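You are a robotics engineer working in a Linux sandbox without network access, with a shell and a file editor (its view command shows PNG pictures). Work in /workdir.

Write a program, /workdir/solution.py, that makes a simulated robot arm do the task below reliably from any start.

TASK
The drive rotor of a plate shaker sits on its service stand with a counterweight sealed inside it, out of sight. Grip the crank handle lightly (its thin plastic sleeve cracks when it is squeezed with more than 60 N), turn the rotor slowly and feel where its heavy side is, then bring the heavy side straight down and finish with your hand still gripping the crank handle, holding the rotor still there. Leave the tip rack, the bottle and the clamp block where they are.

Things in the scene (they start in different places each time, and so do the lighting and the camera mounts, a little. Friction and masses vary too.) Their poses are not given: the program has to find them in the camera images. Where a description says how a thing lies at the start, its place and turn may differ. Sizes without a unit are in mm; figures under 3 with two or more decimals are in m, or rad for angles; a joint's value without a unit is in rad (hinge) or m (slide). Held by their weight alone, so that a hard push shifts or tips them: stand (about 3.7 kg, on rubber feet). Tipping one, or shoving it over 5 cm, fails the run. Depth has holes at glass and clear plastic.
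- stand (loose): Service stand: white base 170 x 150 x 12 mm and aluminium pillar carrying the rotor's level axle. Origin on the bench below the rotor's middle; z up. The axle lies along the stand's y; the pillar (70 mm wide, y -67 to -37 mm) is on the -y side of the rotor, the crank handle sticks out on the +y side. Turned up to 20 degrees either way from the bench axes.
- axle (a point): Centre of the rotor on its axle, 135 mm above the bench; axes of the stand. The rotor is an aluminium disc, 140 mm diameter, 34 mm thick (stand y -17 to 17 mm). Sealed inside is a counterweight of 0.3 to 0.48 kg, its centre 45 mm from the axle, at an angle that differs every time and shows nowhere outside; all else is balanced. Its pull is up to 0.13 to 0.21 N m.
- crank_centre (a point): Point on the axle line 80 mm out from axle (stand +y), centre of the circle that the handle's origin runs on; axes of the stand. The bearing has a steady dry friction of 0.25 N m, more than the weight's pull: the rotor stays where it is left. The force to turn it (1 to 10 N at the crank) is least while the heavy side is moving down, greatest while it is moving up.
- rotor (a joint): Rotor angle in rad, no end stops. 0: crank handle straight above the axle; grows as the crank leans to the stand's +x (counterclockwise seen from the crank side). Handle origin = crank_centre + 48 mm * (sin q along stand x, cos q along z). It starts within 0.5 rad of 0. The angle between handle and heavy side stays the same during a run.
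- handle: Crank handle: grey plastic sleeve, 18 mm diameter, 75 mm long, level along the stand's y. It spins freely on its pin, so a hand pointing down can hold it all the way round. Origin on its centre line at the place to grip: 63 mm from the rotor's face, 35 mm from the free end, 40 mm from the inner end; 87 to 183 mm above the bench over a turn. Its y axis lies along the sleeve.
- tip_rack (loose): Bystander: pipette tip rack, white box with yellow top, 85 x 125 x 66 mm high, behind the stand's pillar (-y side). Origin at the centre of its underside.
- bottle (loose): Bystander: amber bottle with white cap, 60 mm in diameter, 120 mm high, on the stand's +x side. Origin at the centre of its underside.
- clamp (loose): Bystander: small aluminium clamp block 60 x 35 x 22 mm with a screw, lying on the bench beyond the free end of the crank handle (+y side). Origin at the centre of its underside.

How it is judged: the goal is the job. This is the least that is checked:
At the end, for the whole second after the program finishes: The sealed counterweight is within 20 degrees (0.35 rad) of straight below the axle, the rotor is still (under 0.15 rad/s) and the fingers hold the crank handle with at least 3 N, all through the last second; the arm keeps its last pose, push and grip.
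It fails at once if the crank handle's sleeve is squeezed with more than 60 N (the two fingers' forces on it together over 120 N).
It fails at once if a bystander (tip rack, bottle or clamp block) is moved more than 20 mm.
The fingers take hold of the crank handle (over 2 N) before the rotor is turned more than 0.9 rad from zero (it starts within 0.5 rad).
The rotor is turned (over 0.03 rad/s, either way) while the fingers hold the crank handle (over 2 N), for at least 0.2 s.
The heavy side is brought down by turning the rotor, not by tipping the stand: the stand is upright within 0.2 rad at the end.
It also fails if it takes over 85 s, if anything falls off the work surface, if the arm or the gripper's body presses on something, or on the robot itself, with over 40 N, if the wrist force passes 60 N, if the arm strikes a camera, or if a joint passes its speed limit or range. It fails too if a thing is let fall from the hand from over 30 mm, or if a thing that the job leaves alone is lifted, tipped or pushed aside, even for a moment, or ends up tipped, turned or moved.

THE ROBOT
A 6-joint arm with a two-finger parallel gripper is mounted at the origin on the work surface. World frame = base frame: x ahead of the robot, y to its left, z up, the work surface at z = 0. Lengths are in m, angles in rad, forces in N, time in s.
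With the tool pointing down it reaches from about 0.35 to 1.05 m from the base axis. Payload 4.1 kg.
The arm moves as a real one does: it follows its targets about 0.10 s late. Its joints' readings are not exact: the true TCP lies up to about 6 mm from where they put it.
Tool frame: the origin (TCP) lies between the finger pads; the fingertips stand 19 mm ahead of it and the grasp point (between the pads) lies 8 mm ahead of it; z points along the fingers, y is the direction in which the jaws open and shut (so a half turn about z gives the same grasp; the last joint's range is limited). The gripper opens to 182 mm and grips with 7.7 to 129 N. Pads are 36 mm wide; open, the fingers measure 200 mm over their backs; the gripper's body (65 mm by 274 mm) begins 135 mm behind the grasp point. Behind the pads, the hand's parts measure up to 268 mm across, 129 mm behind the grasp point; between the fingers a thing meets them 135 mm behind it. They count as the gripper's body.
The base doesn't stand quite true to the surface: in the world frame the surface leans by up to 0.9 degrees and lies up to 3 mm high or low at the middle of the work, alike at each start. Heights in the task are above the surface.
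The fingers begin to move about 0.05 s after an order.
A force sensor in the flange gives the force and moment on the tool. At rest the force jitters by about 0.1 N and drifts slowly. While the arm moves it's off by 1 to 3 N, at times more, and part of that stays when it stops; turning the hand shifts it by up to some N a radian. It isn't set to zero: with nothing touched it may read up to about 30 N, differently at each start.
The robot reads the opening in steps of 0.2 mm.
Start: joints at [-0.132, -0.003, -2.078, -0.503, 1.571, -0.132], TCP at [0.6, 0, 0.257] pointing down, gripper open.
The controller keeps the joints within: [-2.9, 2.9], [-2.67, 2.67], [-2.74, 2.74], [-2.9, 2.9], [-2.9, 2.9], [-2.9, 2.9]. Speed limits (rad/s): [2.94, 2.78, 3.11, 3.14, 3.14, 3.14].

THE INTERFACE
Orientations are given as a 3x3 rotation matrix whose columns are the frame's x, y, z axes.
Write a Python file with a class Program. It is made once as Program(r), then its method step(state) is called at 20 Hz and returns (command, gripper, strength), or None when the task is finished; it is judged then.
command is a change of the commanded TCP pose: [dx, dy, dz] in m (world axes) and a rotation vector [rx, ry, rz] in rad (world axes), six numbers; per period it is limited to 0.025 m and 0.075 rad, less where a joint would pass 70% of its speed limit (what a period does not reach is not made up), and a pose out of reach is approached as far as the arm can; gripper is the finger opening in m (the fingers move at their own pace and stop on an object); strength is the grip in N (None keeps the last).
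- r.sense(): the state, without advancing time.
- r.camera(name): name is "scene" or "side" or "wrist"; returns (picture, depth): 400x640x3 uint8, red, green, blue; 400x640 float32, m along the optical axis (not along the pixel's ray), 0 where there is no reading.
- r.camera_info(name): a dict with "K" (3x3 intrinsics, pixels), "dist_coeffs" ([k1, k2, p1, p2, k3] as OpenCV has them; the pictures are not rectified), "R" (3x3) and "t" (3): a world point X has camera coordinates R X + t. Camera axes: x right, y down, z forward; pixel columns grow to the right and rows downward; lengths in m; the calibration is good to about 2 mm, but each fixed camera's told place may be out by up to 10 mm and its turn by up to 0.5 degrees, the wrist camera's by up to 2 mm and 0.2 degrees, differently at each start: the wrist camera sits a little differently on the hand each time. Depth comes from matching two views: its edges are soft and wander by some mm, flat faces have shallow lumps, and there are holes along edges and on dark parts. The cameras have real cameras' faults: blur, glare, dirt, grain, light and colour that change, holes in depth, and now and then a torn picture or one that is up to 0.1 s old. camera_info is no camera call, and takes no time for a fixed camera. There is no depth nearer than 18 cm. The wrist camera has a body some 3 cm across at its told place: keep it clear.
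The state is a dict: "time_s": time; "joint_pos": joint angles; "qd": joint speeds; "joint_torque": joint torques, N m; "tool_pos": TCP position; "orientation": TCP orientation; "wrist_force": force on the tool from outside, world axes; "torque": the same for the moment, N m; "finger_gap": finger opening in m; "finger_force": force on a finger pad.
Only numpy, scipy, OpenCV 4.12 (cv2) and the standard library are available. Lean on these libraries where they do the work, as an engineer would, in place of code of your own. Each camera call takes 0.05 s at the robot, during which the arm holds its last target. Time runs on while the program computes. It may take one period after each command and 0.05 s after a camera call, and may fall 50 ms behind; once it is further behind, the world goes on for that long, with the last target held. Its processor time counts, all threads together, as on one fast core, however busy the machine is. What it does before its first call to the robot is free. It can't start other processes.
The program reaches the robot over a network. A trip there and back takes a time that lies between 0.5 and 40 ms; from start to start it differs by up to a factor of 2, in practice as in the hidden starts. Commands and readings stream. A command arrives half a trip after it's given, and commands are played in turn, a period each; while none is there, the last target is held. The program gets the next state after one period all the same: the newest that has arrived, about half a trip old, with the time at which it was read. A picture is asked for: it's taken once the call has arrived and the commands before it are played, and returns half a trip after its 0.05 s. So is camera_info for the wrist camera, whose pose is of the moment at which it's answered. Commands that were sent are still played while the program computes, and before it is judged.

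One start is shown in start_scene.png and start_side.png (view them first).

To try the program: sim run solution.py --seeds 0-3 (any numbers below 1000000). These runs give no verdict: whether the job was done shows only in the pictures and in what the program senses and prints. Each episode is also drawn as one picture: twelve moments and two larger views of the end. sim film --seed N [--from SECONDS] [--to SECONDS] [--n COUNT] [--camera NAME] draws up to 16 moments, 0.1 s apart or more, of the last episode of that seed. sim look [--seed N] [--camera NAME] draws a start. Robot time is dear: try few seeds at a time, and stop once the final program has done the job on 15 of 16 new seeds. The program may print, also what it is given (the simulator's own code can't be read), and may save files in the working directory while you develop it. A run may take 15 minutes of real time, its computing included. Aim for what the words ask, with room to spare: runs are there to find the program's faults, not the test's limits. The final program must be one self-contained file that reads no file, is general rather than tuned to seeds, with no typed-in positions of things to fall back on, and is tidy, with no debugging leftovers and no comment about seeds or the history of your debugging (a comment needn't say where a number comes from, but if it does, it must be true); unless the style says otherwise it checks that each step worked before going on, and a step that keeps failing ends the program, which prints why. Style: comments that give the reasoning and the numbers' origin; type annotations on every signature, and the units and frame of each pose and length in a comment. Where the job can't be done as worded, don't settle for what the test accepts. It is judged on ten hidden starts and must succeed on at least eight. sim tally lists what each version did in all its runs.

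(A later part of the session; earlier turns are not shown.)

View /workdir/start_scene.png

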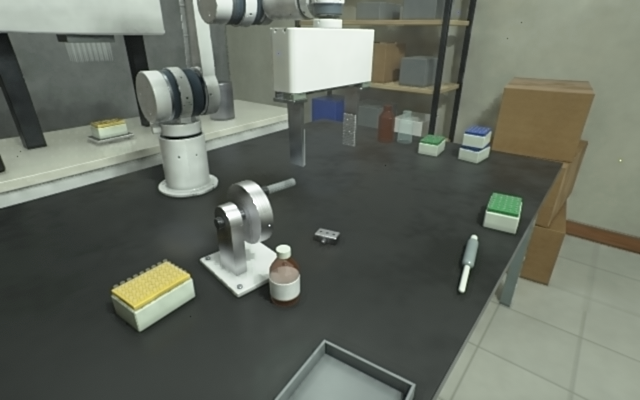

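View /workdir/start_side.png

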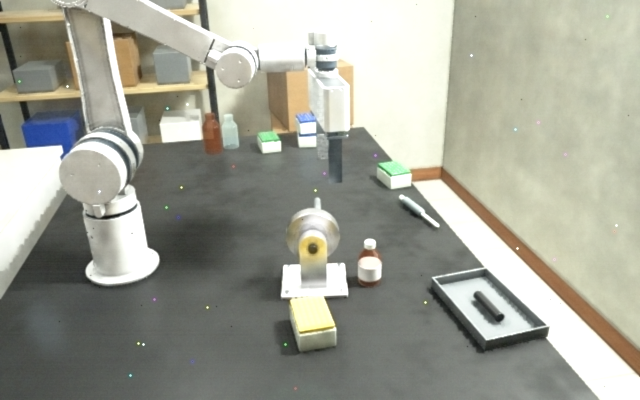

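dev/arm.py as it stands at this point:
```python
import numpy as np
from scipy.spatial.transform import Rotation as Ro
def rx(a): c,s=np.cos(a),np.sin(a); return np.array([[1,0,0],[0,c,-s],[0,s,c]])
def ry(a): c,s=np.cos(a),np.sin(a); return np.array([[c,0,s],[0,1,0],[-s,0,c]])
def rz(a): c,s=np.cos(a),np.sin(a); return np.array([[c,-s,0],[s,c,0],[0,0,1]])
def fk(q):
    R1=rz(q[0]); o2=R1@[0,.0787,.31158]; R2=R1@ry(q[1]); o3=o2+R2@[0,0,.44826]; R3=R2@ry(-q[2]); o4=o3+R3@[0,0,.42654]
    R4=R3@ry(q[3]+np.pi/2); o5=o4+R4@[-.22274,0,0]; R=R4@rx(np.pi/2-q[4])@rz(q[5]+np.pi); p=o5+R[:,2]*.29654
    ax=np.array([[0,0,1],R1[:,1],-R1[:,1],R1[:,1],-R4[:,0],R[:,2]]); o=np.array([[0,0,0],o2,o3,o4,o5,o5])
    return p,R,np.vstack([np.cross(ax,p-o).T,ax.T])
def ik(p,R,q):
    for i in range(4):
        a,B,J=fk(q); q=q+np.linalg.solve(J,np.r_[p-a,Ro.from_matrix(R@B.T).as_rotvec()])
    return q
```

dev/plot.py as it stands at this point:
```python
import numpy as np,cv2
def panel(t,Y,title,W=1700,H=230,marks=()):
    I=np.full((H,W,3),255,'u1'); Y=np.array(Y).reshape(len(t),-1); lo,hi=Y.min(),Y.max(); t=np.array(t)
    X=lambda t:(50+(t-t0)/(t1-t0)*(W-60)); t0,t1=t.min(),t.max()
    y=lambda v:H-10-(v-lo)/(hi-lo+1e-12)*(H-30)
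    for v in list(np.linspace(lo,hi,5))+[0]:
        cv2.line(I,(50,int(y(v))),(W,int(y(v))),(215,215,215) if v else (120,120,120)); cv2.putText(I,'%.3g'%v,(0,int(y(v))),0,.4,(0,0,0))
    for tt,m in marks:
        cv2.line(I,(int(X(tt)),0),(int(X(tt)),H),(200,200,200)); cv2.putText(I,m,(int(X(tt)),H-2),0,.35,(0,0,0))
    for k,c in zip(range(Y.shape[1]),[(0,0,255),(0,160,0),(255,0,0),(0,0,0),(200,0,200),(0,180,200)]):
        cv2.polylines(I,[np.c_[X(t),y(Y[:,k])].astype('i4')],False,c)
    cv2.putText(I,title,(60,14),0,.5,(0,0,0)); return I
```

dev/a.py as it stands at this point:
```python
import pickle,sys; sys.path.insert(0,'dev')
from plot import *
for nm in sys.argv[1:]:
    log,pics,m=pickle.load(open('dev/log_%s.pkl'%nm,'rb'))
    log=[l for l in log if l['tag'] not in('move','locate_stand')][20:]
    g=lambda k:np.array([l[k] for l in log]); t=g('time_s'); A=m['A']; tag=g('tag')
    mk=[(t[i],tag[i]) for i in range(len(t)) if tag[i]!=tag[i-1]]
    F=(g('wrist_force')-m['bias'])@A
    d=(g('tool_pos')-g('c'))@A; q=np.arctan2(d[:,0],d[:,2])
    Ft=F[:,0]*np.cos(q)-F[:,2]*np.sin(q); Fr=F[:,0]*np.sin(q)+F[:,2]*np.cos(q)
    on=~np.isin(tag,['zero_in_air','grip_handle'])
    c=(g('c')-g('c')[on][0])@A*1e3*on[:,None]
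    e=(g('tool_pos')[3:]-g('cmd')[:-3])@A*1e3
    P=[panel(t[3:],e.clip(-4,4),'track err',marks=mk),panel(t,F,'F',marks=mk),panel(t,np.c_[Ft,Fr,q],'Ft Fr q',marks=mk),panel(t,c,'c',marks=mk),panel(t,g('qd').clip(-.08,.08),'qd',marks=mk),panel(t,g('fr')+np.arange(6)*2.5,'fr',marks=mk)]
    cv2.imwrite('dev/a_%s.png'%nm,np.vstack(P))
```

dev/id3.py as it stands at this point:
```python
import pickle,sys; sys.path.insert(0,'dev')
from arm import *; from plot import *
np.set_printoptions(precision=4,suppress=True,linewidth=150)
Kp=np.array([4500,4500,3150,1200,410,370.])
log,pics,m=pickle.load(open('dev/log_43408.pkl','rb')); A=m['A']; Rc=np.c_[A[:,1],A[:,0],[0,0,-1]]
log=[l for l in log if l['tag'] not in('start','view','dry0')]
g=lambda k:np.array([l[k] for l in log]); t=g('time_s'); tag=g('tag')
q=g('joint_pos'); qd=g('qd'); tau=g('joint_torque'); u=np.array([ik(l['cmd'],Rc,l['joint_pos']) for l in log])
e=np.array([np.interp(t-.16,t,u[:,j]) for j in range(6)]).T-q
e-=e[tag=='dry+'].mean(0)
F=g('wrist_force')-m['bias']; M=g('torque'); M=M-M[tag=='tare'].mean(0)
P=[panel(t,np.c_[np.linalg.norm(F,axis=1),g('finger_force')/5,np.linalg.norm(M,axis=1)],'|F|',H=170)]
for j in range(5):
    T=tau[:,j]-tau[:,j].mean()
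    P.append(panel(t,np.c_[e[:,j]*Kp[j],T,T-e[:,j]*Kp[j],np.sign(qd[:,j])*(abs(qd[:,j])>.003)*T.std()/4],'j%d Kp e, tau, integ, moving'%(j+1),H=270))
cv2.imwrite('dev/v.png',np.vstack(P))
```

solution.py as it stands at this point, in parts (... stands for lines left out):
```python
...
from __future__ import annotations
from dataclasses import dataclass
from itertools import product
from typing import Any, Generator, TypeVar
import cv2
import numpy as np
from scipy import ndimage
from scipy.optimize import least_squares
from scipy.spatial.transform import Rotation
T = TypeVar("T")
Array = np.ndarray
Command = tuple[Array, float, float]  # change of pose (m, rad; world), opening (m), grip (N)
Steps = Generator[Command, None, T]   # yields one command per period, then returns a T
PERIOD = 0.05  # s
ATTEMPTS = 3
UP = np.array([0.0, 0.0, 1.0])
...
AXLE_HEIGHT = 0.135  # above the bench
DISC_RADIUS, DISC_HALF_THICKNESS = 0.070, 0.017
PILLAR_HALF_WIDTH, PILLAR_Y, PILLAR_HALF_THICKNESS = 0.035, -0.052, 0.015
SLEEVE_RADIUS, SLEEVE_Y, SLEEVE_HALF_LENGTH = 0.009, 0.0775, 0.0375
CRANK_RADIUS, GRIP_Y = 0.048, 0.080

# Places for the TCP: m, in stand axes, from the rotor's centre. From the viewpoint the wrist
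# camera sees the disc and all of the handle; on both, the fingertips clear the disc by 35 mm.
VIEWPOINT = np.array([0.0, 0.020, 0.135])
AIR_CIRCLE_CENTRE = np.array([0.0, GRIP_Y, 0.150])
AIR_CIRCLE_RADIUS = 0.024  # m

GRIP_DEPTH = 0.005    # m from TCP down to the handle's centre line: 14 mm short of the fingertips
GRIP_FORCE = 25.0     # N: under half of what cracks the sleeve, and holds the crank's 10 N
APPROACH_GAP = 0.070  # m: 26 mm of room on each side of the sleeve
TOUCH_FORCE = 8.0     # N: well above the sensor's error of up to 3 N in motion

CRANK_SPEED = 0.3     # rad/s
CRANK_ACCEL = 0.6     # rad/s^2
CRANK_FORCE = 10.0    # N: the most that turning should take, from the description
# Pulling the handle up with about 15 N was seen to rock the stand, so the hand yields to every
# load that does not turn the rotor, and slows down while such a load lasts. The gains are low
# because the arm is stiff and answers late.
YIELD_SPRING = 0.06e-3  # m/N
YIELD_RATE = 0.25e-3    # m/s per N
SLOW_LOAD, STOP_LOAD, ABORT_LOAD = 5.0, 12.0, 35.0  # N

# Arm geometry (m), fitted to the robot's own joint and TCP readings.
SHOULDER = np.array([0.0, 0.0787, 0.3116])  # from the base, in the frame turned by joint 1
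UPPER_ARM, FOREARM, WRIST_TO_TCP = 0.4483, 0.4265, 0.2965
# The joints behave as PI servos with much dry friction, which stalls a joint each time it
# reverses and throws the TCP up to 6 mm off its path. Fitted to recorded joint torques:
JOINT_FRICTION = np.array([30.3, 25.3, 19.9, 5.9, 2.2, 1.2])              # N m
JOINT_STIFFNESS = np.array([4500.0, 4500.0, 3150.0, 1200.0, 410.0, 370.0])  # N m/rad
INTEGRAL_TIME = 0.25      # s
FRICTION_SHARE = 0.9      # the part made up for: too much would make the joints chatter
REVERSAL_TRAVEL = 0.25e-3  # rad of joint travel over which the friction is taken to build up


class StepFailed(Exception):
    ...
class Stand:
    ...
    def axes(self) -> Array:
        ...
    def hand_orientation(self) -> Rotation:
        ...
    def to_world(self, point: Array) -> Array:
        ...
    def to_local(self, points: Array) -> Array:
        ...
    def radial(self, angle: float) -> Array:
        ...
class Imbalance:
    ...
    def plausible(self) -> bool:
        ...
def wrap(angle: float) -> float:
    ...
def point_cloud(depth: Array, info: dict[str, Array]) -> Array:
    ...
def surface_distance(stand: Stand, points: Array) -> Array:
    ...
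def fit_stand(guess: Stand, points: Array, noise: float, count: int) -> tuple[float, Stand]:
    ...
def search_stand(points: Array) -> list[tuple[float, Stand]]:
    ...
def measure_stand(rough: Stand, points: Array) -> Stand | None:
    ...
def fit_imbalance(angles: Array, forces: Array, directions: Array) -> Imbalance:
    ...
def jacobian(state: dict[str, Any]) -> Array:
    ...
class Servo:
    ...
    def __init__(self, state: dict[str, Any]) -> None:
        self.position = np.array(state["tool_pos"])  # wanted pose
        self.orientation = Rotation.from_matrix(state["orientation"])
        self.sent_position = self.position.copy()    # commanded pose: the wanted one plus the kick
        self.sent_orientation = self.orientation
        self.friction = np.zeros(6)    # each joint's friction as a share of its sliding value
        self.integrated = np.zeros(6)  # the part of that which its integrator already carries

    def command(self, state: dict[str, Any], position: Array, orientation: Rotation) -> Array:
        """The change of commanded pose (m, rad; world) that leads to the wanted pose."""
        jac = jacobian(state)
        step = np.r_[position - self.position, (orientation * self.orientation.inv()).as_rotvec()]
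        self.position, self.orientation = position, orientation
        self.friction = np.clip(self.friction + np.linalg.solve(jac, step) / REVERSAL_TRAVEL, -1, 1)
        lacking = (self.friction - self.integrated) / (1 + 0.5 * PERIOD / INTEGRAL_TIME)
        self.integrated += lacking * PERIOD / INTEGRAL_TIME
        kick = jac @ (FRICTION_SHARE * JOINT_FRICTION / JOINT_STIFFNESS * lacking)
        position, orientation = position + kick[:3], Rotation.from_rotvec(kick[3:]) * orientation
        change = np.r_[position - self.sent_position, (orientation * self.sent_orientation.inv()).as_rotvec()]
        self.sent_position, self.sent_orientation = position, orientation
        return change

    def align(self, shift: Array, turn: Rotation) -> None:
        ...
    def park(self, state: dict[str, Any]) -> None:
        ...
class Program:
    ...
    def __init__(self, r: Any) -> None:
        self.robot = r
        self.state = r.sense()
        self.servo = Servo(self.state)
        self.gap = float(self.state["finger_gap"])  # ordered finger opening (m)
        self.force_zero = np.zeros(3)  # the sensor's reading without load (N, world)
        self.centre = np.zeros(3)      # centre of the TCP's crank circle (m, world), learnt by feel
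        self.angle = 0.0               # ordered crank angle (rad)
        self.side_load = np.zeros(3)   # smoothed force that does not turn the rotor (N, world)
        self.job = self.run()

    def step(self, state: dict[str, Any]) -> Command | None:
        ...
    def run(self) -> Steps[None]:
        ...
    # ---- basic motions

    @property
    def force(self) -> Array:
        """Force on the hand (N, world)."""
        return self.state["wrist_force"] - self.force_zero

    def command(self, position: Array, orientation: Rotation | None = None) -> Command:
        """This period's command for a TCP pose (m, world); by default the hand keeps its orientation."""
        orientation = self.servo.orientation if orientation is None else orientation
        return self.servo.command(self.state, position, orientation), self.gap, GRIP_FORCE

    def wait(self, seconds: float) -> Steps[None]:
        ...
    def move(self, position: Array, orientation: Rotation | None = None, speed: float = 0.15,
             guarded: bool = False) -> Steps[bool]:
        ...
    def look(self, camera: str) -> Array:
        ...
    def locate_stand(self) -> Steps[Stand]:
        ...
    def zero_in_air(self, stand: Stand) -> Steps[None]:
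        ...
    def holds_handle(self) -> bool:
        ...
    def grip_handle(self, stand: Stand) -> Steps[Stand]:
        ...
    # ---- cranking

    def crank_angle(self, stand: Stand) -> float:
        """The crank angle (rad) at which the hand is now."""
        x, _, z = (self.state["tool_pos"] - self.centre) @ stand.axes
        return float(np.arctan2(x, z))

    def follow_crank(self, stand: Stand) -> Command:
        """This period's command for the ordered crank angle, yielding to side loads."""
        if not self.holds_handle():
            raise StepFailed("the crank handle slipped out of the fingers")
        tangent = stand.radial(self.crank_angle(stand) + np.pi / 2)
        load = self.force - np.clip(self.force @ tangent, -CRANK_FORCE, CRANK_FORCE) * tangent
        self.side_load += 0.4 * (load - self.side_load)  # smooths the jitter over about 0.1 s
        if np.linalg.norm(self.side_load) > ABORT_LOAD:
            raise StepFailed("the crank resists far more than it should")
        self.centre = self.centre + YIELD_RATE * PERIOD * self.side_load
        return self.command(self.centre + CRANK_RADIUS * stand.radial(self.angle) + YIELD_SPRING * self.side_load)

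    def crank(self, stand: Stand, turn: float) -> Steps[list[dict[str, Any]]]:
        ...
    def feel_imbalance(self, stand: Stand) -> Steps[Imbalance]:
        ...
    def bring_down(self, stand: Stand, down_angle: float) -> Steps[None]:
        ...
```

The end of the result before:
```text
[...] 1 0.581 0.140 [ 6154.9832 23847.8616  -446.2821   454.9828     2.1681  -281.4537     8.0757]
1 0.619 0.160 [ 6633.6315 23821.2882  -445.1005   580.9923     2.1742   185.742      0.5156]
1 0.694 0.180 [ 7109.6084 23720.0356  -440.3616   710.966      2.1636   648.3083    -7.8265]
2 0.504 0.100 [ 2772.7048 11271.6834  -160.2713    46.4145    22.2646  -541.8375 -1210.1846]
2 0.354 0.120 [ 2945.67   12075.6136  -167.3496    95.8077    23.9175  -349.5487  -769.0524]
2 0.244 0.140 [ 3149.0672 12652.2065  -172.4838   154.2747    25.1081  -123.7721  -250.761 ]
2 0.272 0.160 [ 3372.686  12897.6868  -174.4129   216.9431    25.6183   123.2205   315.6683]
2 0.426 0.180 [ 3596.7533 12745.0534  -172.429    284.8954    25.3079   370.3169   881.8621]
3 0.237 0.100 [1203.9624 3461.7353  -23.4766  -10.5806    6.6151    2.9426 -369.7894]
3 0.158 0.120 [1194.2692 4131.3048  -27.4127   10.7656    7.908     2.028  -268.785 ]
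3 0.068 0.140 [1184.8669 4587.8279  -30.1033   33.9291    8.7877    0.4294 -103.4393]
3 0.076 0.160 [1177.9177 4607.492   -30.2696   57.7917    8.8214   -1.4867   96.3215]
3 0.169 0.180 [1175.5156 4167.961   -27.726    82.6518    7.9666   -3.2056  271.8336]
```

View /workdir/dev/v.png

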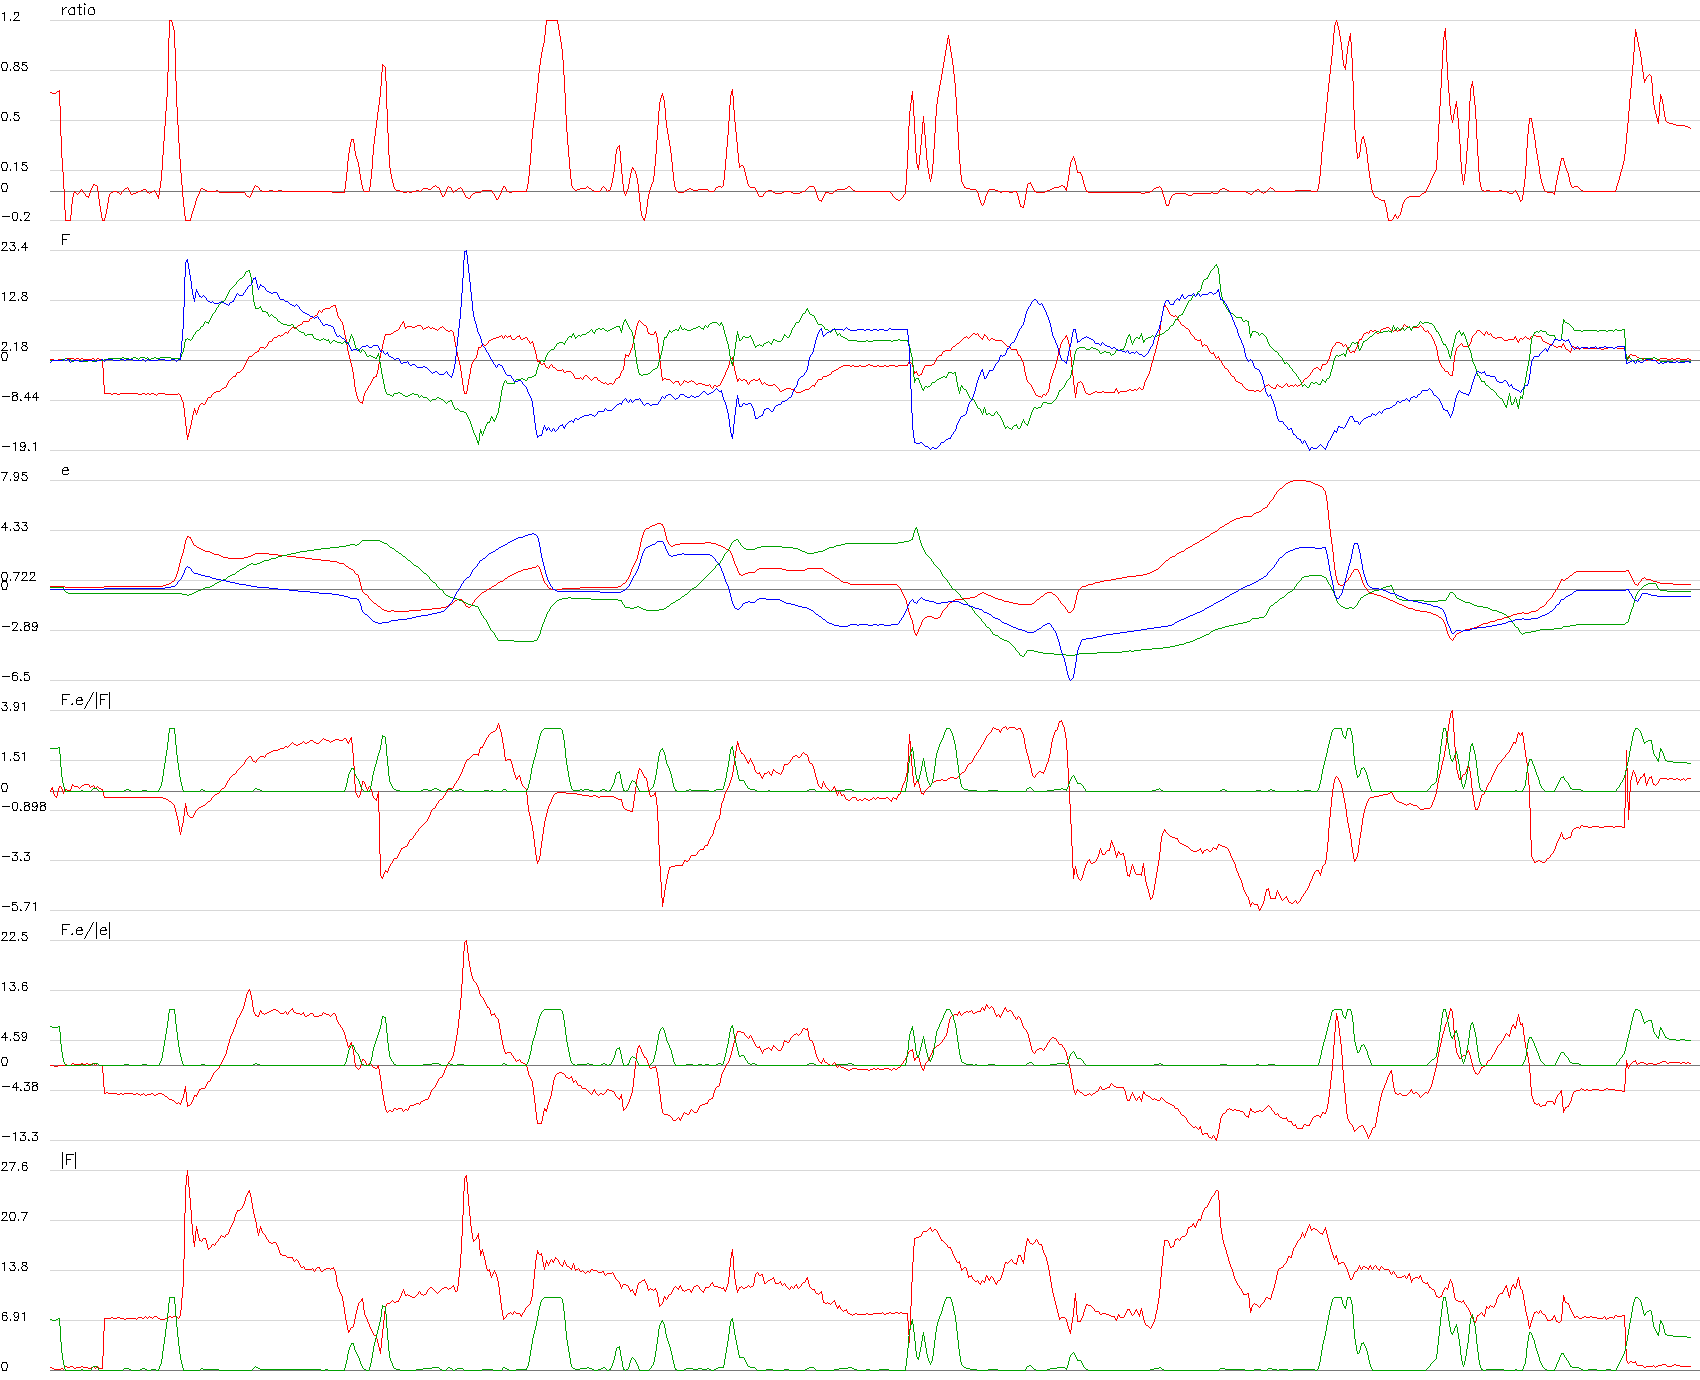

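```bash
cd /workdir; cat > dev/id5.py <<'E'
import pickle,sys; sys.path.insert(0,'dev')
from arm import *; from plot import *
from scipy.ndimage import uniform_filter1d as uf
Kp=np.array([4630,5950,3200,1180,410,380.]); Kd=np.array([365,445,173,30,9,2.]); Kv=np.array([280,450,170,40,0,0])
I=np.full((900,1800,3),255,'u1'); P=[]
for nm in('43408','bad2'):
    log,pics,m=pickle.load(open('dev/log_%s.pkl'%nm,'rb')); A=m['A']; Rc=np.c_[A[:,1],A[:,0],[0,0,-1]]
    g=lambda k:np.array([l[k] for l in log]); t=g('time_s'); tag=g('tag')
    q=g('joint_pos'); qd=g('qd'); tau=g('joint_torque'); u=np.array([ik(l['cmd'],Rc,l['joint_pos']) if l['time_s']>6 else l['joint_pos'] for l in log])
    if nm=='bad2':
        it=np.zeros(6)
        for k,f in enumerate(g('fr')):
            la=(f-it)/1.1; it+=la*.2; u[k]+=.9*np.array([30.3,25.3,19.9,5.9,2.2,1.2])/[4500,4500,3150,1200,410,370]*la
    F=(g('wrist_force')-m['bias'])@A
    ud=np.array([np.interp(t-.145,t,u[:,j]) for j in range(6)]).T; e=ud-q
    if nm=='43408': e-=e[tag=='dry+'].mean(0)
    integ=(tau-e*Kp+Kd*qd-Kv*np.gradient(ud,t,axis=0))/Kp; rate=np.gradient(integ,t,axis=0)/4
    w=np.array([1,0.,1,1,1,1]); den=(e*e*w).sum(1); ratio=(rate*e*w).sum(1)/den
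    ok=(g('finger_force')>5)&(den>(.003)**2)&(np.linalg.norm(np.gradient(F,axis=0),axis=1)<1.5)
    for f,r in zip(F[ok],ratio[ok].clip(0,1)):
        c=(int(255*(1-r)),int(200*(1-abs(2*r-1))),int(255*r))
        cv2.circle(I,(int(50+np.hypot(*f[:2])*40),int(450-f[2]*20)),3,c,-1)
        if f[2]<0: cv2.circle(I,(int(1350+f[0]*30),int(450-f[1]*30)),3,c,-1)
for k in range(0,21,2): cv2.line(I,(50+40*k,0),(50+40*k,900),(200,)*3); cv2.putText(I,str(k),(50+40*k,890),0,.4,0)
for k in range(-20,21,5): cv2.line(I,(50,450-20*k),(850,450-20*k),(200,)*3); cv2.putText(I,str(k),(5,450-20*k),0,.4,0)
for r in(3,5): cv2.circle(I,(1350,450),30*r,(150,)*3)
cv2.imwrite('dev/v.png',I)
E
python3 dev/id5.py
```

View /workdir/dev/v.png

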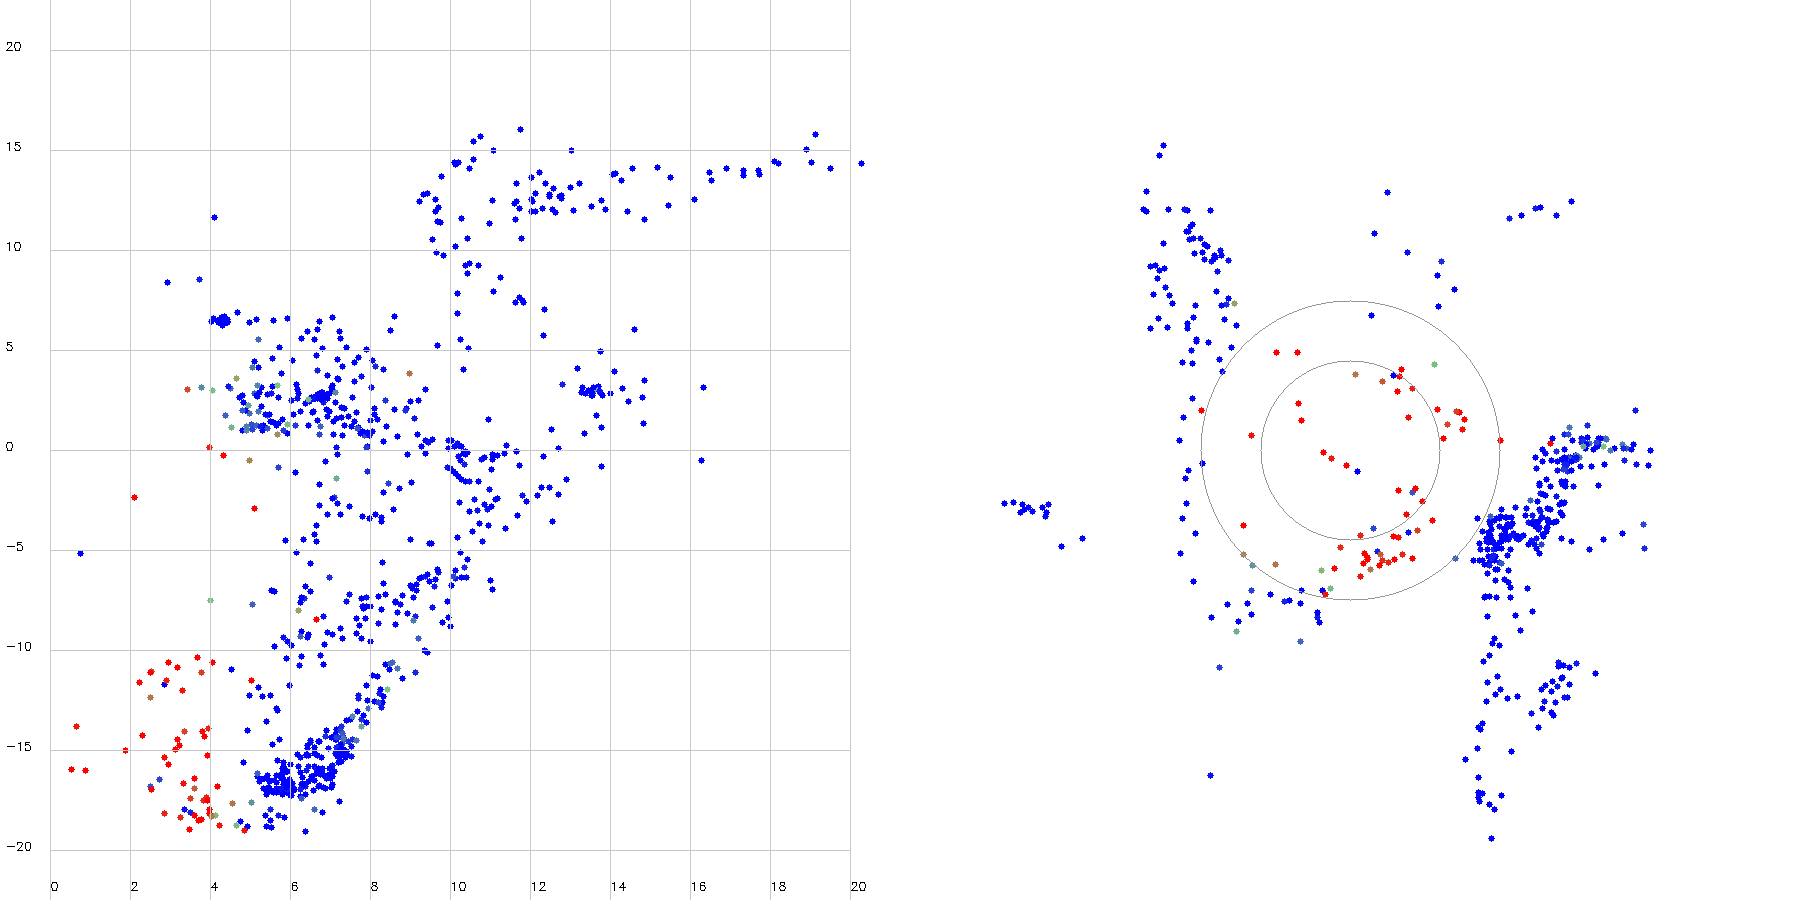

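```bash
cd /workdir; which gcc cc g++; python3 - <<'E'
import pickle,numpy as np,sys
sys.path.insert(0,'.'); import solution as S
log,pics,m=pickle.load(open('dev/log_43408.pkl','rb')); A=m['A']
g=lambda k:np.array([l[k] for l in log]); tag=g('tag')
F=(g('wrist_force')-g('wrist_force')[tag=='dry+'].mean(0))@A; d=(g('tool_pos')-g('c'))@A; q=np.arctan2(d[:,0],d[:,2])
Ft=F[:,0]*np.cos(q)-F[:,2]*np.sin(q)
for k,s in(('turn+',1),('turn-',-1)):
    i=np.nonzero(tag==k)[0][10:]; print(S.fit_imbalance(q[i],Ft[i],s*np.ones(len(i))))
E
python3 - <<'E'
s=open('/workdir/solution.py').read()
def rep(a,b):
    global s
    assert s.count(a)==1,a
    s=s.replace(a,b)
def between(a,b,new):
    global s
    i=s.index(a); j=s.index(b,i) if b else len(s)
    s=s[:i]+new+s[j:]
rep("AIR_CIRCLE_RADIUS = 0.024","AIR_CIRCLE_RADIUS = 0.015")
between("CRANK_SPEED = 0.3","# Arm geometry",'''CRANK_SPEED = 0.24
CRANK_ACCEL = 0.5
UPHILL_FORCE = 7.5
YIELD_RATE = 0.25e-3
PRESS = 0.0
SLOW_LOAD, STOP_LOAD, ABORT_LOAD = 6.0, 14.0, 35.0
GATE=5.0
TRIM_RATE=0.0
FEEDBACK_SHARE=0.0
LOADFF=0.0

''')
rep("[4500.0, 4500.0, 3150.0, 1200.0, 410.0, 370.0]","[4630.0, 5950.0, 3200.0, 1180.0, 410.0, 380.0]")
between("    def command(self, state: dict[str, Any], position","    def align",'''    def command(self, state, position, orientation, force, give):
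        jac = jacobian(state)
        step = np.r_[position - self.position - (1-FEEDBACK_SHARE)*give, (orientation * self.orientation.inv()).as_rotvec()]
        self.position, self.orientation = position, orientation
        self.friction = np.clip(self.friction + np.linalg.solve(jac, step) / REVERSAL_TRAVEL, -1, 1)
        push = np.linalg.norm([force[0], force[1], max(force[2], 0.0)])
        fade = np.interp(push, [GATE - 0.5, GATE + 0.5], [PERIOD / INTEGRAL_TIME, 0.0])
        self.past = self.past[-2:] + [(position, orientation)]
        p, o = self.past[0]
        lag = np.linalg.solve(jac, np.r_[p - state["tool_pos"], (o * Rotation.from_matrix(state["orientation"]).inv()).as_rotvec()])
        self.integrated -= TRIM_RATE * PERIOD * (1 - fade * INTEGRAL_TIME / PERIOD) * lag
        lacking = (FRICTION_SHARE * JOINT_FRICTION / JOINT_STIFFNESS * self.friction - self.integrated) / (1 + fade / 2)
        self.integrated += fade * lacking
        kick = jac @ lacking
        position, orientation = position + kick[:3], Rotation.from_rotvec(kick[3:]) * orientation
        change = np.r_[position - self.sent_position, (orientation * self.sent_orientation.inv()).as_rotvec()]
        self.sent_position, self.sent_orientation = position, orientation
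        return change

''')
rep("        self.friction = np.zeros(6)    #","        self.past=[]\n        self.friction = np.zeros(6)    #")
rep("orientation: Rotation | None = None) -> Command:","orientation: Rotation | None = None, give=np.zeros(3)) -> Command:")
rep("self.servo.command(self.state, position, orientation)","self.servo.command(self.state, position, orientation, self.force if self.holds_handle() else np.zeros(3), give)")
between("    def follow_crank",None,'''    def follow_crank(self, stand):
        if not self.holds_handle():
            raise StepFailed("the crank handle slipped out of the fingers")
        angle = self.crank_angle(stand)
        tangent = stand.radial(angle + np.pi / 2)
        turning = self.force @ tangent
        self.turning += 0.15 * (turning - self.turning)
        load = self.force - turning * tangent - PRESS * np.cos(angle)**3 * stand.radial(angle)
        self.side_load += 0.5 * (load - self.side_load)
        if np.linalg.norm(self.force) > ABORT_LOAD:
            raise StepFailed("the crank resists far more than it should")
        give = YIELD_RATE * PERIOD * self.side_load
        self.centre = self.centre + give
        return self.command(self.centre + CRANK_RADIUS * stand.radial(self.angle), give=give)

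    def crank(self, stand, turn, limit=np.inf):
        start, direction, speed = self.angle, np.sign(turn), 0.0
        goal = start + turn
        deadline = self.state["time_s"] + 1.5 * abs(turn) / CRANK_SPEED + 4.0
        states = []
        while (left := direction * (goal - self.angle)) > 1e-4:
            if self.state["time_s"] > deadline:
                raise StepFailed("the crank keeps binding")
            ease = np.interp(np.linalg.norm(self.side_load), [SLOW_LOAD, STOP_LOAD], [1.0, 0.3])
            speed = min(speed + CRANK_ACCEL * PERIOD, ease * CRANK_SPEED, np.sqrt(2 * CRANK_ACCEL * left))
            self.angle += direction * min(speed * PERIOD, left)
            yield self.follow_crank(stand)
            if abs(self.angle - start) > 0.12:
                states.append(self.state)
                if -direction * self.turning > limit:
                    goal = self.angle + direction * min(left, speed ** 2 / (2 * CRANK_ACCEL))
                    limit = np.inf
        return states

    def feel_imbalance(self, stand):
        direction = 1.0 if stand.crank > 0 else -1.0
        states, directions = [], []
        for sweep in range(4):
            new = yield from self.crank(stand, direction * (2 * np.pi + 0.2), UPHILL_FORCE)
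            states += new; directions += [direction] * len(new)
            direction = -direction
            x, _, z = stand.to_local(np.array([state["tool_pos"] for state in states])).T
            forces = (np.array([state["wrist_force"] for state in states]) - self.force_zero) @ stand.axes
            centre = least_squares(lambda c: np.hypot(x - c[0], z - c[1]) - CRANK_RADIUS, [0.0, GRIP_DEPTH]).x
            angles = np.arctan2(x - centre[0], z - centre[1])
            turning = forces[:, 0] * np.cos(angles) - forces[:, 2] * np.sin(angles)
            imbalance = fit_imbalance(angles, turning, np.array(directions))
            off = wrap(angles - imbalance.down_angle); d = np.array(directions)
            crossed = all(np.any((d == way) & (np.abs(off - side) < 0.05)) for way in (1, -1) for side in (-0.1, 0.1))
            print(f"{sweep} {self.angle:.2f} {crossed} c={centre*1e3} Felt a pull of {imbalance.pull:.2f} N and friction of {imbalance.friction:.2f} N "
                  f"(misfit {imbalance.scatter:.2f} N): heavy side down at {imbalance.down_angle:.2f} rad")
            if crossed and imbalance.plausible:
                self.centre_fit = stand.to_world(np.array([centre[0], GRIP_Y, centre[1]]))
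                return imbalance
        raise StepFailed("the turning force does not show a clear heavy side")

    def bring_down(self, stand, down_angle):
        def error():
            x, _, z = (self.state["tool_pos"] - self.centre_fit) @ stand.axes
            return wrap(np.arctan2(x, z) - down_angle)
        for _ in range(ATTEMPTS):
            yield from self.crank(stand, -error())
            yield from self.wait(0.5)
            self.servo.park(self.state)
            yield from self.wait(0.8)
            before = error()
            yield from self.wait(0.8)
            if self.holds_handle() and abs(error()) < 0.06 and abs(error() - before) < 0.01:
                print(f"Done: holding the crank still, {error():+.3f} rad from heavy side down")
                return
            self.centre = self.servo.position - CRANK_RADIUS * stand.radial(self.angle)
        raise StepFailed("the rotor would not rest with its heavy side down")
''')
rep("        self.job = self.run()","        self.turning = 0.0\n        self.job = self.run()")
open('/workdir/solution.py','w').write(s)
E
cat > dev/model.py <<'E'
import sys,io,contextlib,math,importlib; sys.path[:0]=['.','dev']
import os; os.environ['OMP_NUM_THREADS']='1'; os.environ['OPENBLAS_NUM_THREADS']='1'
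import numpy as np
from arm import *
import solution as S
Kp=np.array([4630,5950,3200,1180,410,380.]); Kd=np.array([365,445,173,30,9,4.]); Kv=Kd*.9
Fc=np.array([30.3,25.3,19.9,5.9,2.2,1.2]); In=np.array([5,6,2.2,.35,.12,.03])
def episode(a):
    seed,par=a[:2]
    for k,v in par.items(): setattr(S,k,v)
    rg=np.random.default_rng(seed); yaw=rg.uniform(-.4,.4); A=rz(yaw); ax=np.array([rg.uniform(.43,.62),rg.uniform(-.15,.05),.13])
    th=rg.uniform(-.5,.5); ph=rg.uniform(-np.pi,np.pi); Am=rg.uniform(2.7,4.4); mu=rg.uniform(.85,1.2); ke=par.get('ke',25e3)
    est=S.Stand(ax+rg.normal(0,.0012,3),yaw+rg.normal(0,.01),th+rg.normal(0,.01))
    R0=est.hand_orientation.as_matrix(); q=np.array([-.13,0,-2.08,-.5,1.57,-1.7]); p0=est.to_world(S.VIEWPOINT)
    for _ in range(3): q=ik(p0,R0,q)
    qd=np.zeros(6); I=np.zeros(6); F=np.zeros(3); U=[q.copy()]*4; pc,Rc=p0.copy(),R0.copy(); grip=None; sd=np.zeros(3); t=0; gap=.07; w=0; tau=np.zeros(6); hy=np.zeros(6); B=rg.normal(0,.15,(3,6))
    def state():
        p,R,J=fk(q)
        return dict(time_s=t,joint_pos=q.copy(),qd=qd.copy(),tool_pos=p,orientation=R,joint_torque=tau.copy(),wrist_force=A@F+rg.normal(0,.3,3)+B@hy,finger_gap=max(gap,.018),finger_force=25. if grip is not None else 0)
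    class Rb: sense=staticmethod(state)
    class P(S.Program):
        def locate_stand(s): yield from s.wait(.1); return est
    pr=P(Rb); log=[]; dt=.002; out=io.StringIO(); end=None; dl=rg.uniform(.125,.165); wmax=0; slid=0
    while t<85:
        if end is None:
            with contextlib.redirect_stdout(out): o=pr.step(state())
            if o is None: end=t
        if end is not None:
            if t>end+1: break
        else:
            pc=pc+o[0][:3]; Rc=Ro.from_rotvec(o[0][3:]).as_matrix()@Rc; gap=o[1]
        U=U[-5:]+[ik(pc,Rc,U[-1])]
        p,R,J=fk(q); q0=q.copy(); JA=A.T@J[:3]; pl=A.T@(p-ax)
        if grip is None and gap<.018:
            grip=pl-np.array([.048*math.sin(th),0,.048*math.cos(th)]); grip[0]=0
        for k in range(25):
            x=len(U)-1+(k*dt-dl)/.05; i=max(int(x),0); du=U[i+1]-U[i]; u=U[i]+(x-i)*du
            e=u-q
            if grip is not None:
                s,c=math.sin(th),math.cos(th); h=pl+JA@(q-q0)-grip
                F=ke*(sd+[.048*s,0,.048*c]-h)
                T=-(F[0]*c-F[2]*s)+Am*math.sin(th+ph); w=0
                if abs(T)>5.4: w=(T-math.copysign(5.4,T))/ke/.048*.3; th+=w; w/=dt
                lim=max(mu*(10+.4*F[2]),1); fh=math.hypot(F[0],F[1]*.7)
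                if fh>lim: dd=F[:2]*(1-lim/fh)/ke*.3; sd[:2]-=dd; slid+=np.hypot(*dd)
                sd[2]=max(0,sd[2]+(-F[2]-(15-.4*abs(F[0])))/ke*.3)
                if end is not None: wmax=max(wmax,abs(w))
            if F[0]**2+F[1]**2+max(F[2],0)**2<25: I+=4*Kp*e*dt
            tau=Kp*e+I+Kv*du/.05-Kd*qd
            v=qd+dt*(tau+JA.T@F)/In; f=Fc*(1+.2*np.exp(-(qd/.004)**2))*dt/In
            qd=np.sign(v)*np.maximum(abs(v)-f,0); q=q+qd*dt
        hy=np.clip(hy+(q-q0)/.005,-1,1)
        t+=.05
        if grip is not None: log.append([t,*F,F[0]*math.cos(th)-F[2]*math.sin(th),F[0]*math.sin(th)+F[2]*math.cos(th),th,*sd*1e3])
    L=np.array(log)
    r=dict(err=S.wrap(th+ph-np.pi),t=t,rms=np.sqrt(np.mean(L[:,5]**2)),frmax=abs(L[:,5]).max(),fy=abs(L[:,2]).max(),lift=L[:,9].max(),slid=slid*1e3,w=wmax,ok='Done' in out.getvalue())
    return (r,L,out.getvalue())
def batch(par,seeds=range(8),verbose=False):
    from multiprocessing import Pool
    with Pool(4) as p: R=p.map(episode,[(s,par) for s in seeds])
    if verbose:
        for r in R: print({k:round(float(v),2) for k,v in r[0].items()}); print(r[2])
    print(par,' '.join('%s %.2f/%.2f'%(k,np.mean([abs(r[0][k]) for r in R]),np.max([abs(r[0][k]) for r in R])) for k in R[0][0]),flush=True)
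    return R
E
cat > dev/m1.py <<'E'
from model import *; from plot import *
R=batch({},verbose=True)
cv2.imwrite('dev/v.png',np.vstack([panel(r[1][:,0],r[1][:,[4,2,5,6]],'Ft Fy Fr th',H=190) for r in R]))
E
time python3 dev/m1.py
```

View /workdir/dev/v.png

```text
Imbalance(down_angle=np.float64(-2.6657180965246834), pull=np.float64(2.872814320617085), friction=np.float64(5.893943137263711), scatter=np.float64(0.5945354603945164))
Imbalance(down_angle=np.float64(-2.6579657191480317), pull=np.float64(3.699009453231648), friction=np.float64(6.0800452666858575), scatter=np.float64(0.7811074472460661))
{'err': 0.16, 't': 29.9, 'rms': 5.62, 'frmax': 16.16, 'fy': 13.01, 'lift': 0.65, 'slid': 6.04, 'w': 0.12, 'ok': 0.0}
0 -0.71 False c=[1.7590392 7.0321032] Felt a pull of 1763.78 N and friction of -1751.29 N (misfit 0.35 N): heavy side down at 0.96 rad
1 1.20 False c=[-2.34914083  4.64042632] Felt a pull of 3.90 N and friction of 7.25 N (misfit 0.46 N): heavy side down at 1.08 rad
2 0.84 False c=[-2.63913611  4.59201676] Felt a pull of 3.89 N and friction of 7.19 N (misfit 0.49 N): heavy side down at 1.07 rad
3 1.29 False c=[-3.02012766  4.59291436] Felt a pull of 3.86 N and friction of 7.16 N (misfit 0.47 N): heavy side down at 1.08 rad
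Stopped at 28.9 s: the turning force does not show a clear heavy side

{'err': 0.17, 't': 39.05, 'rms': 5.59, 'frmax': 14.47, 'fy': 16.64, 'lift': 0.11, 'slid': 3.6, 'w': 0.0, 'ok': 1.0}
0 0.62 False c=[-0.55092405  4.599569  ] Felt a pull of 507.85 N and friction of -498.70 N (misfit 0.32 N): heavy side down at -1.06 rad
1 -2.14 False c=[-0.16263183  4.50411861] Felt a pull of 2.31 N and friction of 6.49 N (misfit 0.45 N): heavy side down at -1.68 rad
2 -1.53 True c=[-0.09897283  4.52737317] Felt a pull of 2.68 N and friction of 6.89 N (misfit 0.47 N): heavy side down at -1.84 rad
Done: holding the crank still, +0.042 rad from heavy side down

{'err': 0.12, 't': 47.95, 'rms': 9.14, 'frmax': 29.9, 'fy': 13.27, 'lift': 0.82, 'slid': 4.72, 'w': 0.0, 'ok': 0.0}
0 -0.81 False c=[-2.54894916  3.47537   ] Felt a pull of 65.07 N and friction of -58.02 N (misfit 0.67 N): heavy side down at 1.02 rad
1 2.90 False c=[-1.07992141  4.56618619] Felt a pull of 2.84 N and friction of 6.98 N (misfit 0.47 N): heavy side down at 2.54 rad
2 2.20 True c=[-1.0622036  4.5601091] Felt a pull of 2.83 N and friction of 6.97 N (misfit 0.60 N): heavy side down at 2.53 rad
Stopped at 46.9 s: the rotor would not rest with its heavy side down

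{'err': 0.05, 't': 30.8, 'rms': 3.92, 'frmax': 12.67, 'fy': 9.52, 'lift': 0.02, 'slid': 0.98, 'w': 0.0, 'ok': 1.0}
0 0.31 False c=[0.55343947 4.4143982 ] Felt a pull of 440.58 N and friction of -430.73 N (misfit 0.39 N): heavy side down at -1.41 rad
1 -0.83 False c=[0.49189702 4.62002002] Felt a pull of 3.31 N and friction of 7.16 N (misfit 0.51 N): heavy side down at -0.57 rad
2 -0.38 True c=[0.53751776 4.61923025] Felt a pull of 3.26 N and friction of 7.23 N (misfit 0.62 N): heavy side down at -0.60 rad
Done: holding the crank still, +0.055 rad from heavy side down

{'err': 0.14, 't': 34.3, 'rms': 9.6, 'frmax': 35.03, 'fy': 11.85, 'lift': 1.36, 'slid': 3.52, 'w': 0.05, 'ok': 0.0}
0 -0.77 False c=[-1.13131068  4.34643552] Felt a pull of 113.26 N and friction of -105.43 N (misfit 0.48 N): heavy side down at 1.04 rad
1 2.83 False c=[-0.74007609  4.91190698] Felt a pull of 3.27 N and friction of 7.02 N (misfit 0.46 N): heavy side down at 2.53 rad
Stopped at 33.3 s: the crank resists far more than it should

{'err': 0.2, 't': 25.4, 'rms': 5.01, 'frmax': 15.89, 'fy': 10.87, 'lift': 0.76, 'slid': 3.16, 'w': 0.14, 'ok': 0.0}
0 -0.62 False c=[-0.2308639   4.98825814] Felt a pull of 49.13 N and friction of -41.07 N (misfit 0.46 N): heavy side down at 1.06 rad
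1 -0.13 True c=[-0.81167583  4.71602508] Felt a pull of 6.21 N and friction of 7.20 N (misfit 0.55 N): heavy side down at -0.33 rad
2 -0.61 True c=[-0.8309009   4.76110994] Felt a pull of 7.43 N and friction of 7.09 N (misfit 0.56 N): heavy side down at -0.35 rad
3 -0.12 True c=[-1.01191454  4.70869259] Felt a pull of 6.67 N and friction of 7.16 N (misfit 0.57 N): heavy side down at -0.35 rad
Stopped at 24.4 s: the turning force does not show a clear heavy side

{'err': -0.12, 't': 26.4, 'rms': 4.14, 'frmax': 16.38, 'fy': 10.49, 'lift': 1.5, 'slid': 2.57, 'w': 0.0, 'ok': 1.0}
0 -0.44 False c=[-0.9069052   5.06110948] Felt a pull of 52.23 N and friction of -43.64 N (misfit 0.30 N): heavy side down at 1.19 rad
1 0.23 False c=[-2.36244499  4.66180213] Felt a pull of 3.22 N and friction of 7.25 N (misfit 0.35 N): heavy side down at 0.05 rad
2 -0.26 True c=[-2.26911511  4.66911146] Felt a pull of 3.88 N and friction of 7.16 N (misfit 0.40 N): heavy side down at 0.01 rad
Done: holding the crank still, -0.053 rad from heavy side down

{'err': 0.09, 't': 31.65, 'rms': 6.4, 'frmax': 17.58, 'fy': 6.9, 'lift': 1.36, 'slid': 6.47, 'w': 0.0, 'ok': 1.0}
0 -2.05 False c=[-1.95595326  4.46456454] Felt a pull of 3.43 N and friction of 6.55 N (misfit 0.38 N): heavy side down at -1.58 rad
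1 -1.68 True c=[-2.00637308  4.4063976 ] Felt a pull of 3.93 N and friction of 7.45 N (misfit 0.47 N): heavy side down at -1.82 rad
Done: holding the crank still, +0.019 rad from heavy side down

{} err 0.13/0.20 t 33.18/47.95 rms 6.18/9.60 frmax 19.76/35.03 fy 11.57/16.64 lift 0.82/1.50 slid 3.88/6.47 w 0.04/0.14 ok 0.50/1.00
which: no gcc in (/usr/local/sbin:/usr/local/bin:/usr/sbin:/usr/bin:/sbin:/bin)
which: no cc in (/usr/local/sbin:/usr/local/bin:/usr/sbin:/usr/bin:/sbin:/bin)
which: no g++ in (/usr/local/sbin:/usr/local/bin:/usr/sbin:/usr/bin:/sbin:/bin)

real	0m2.752s
user	0m8.028s
sys	0m0.132s
```

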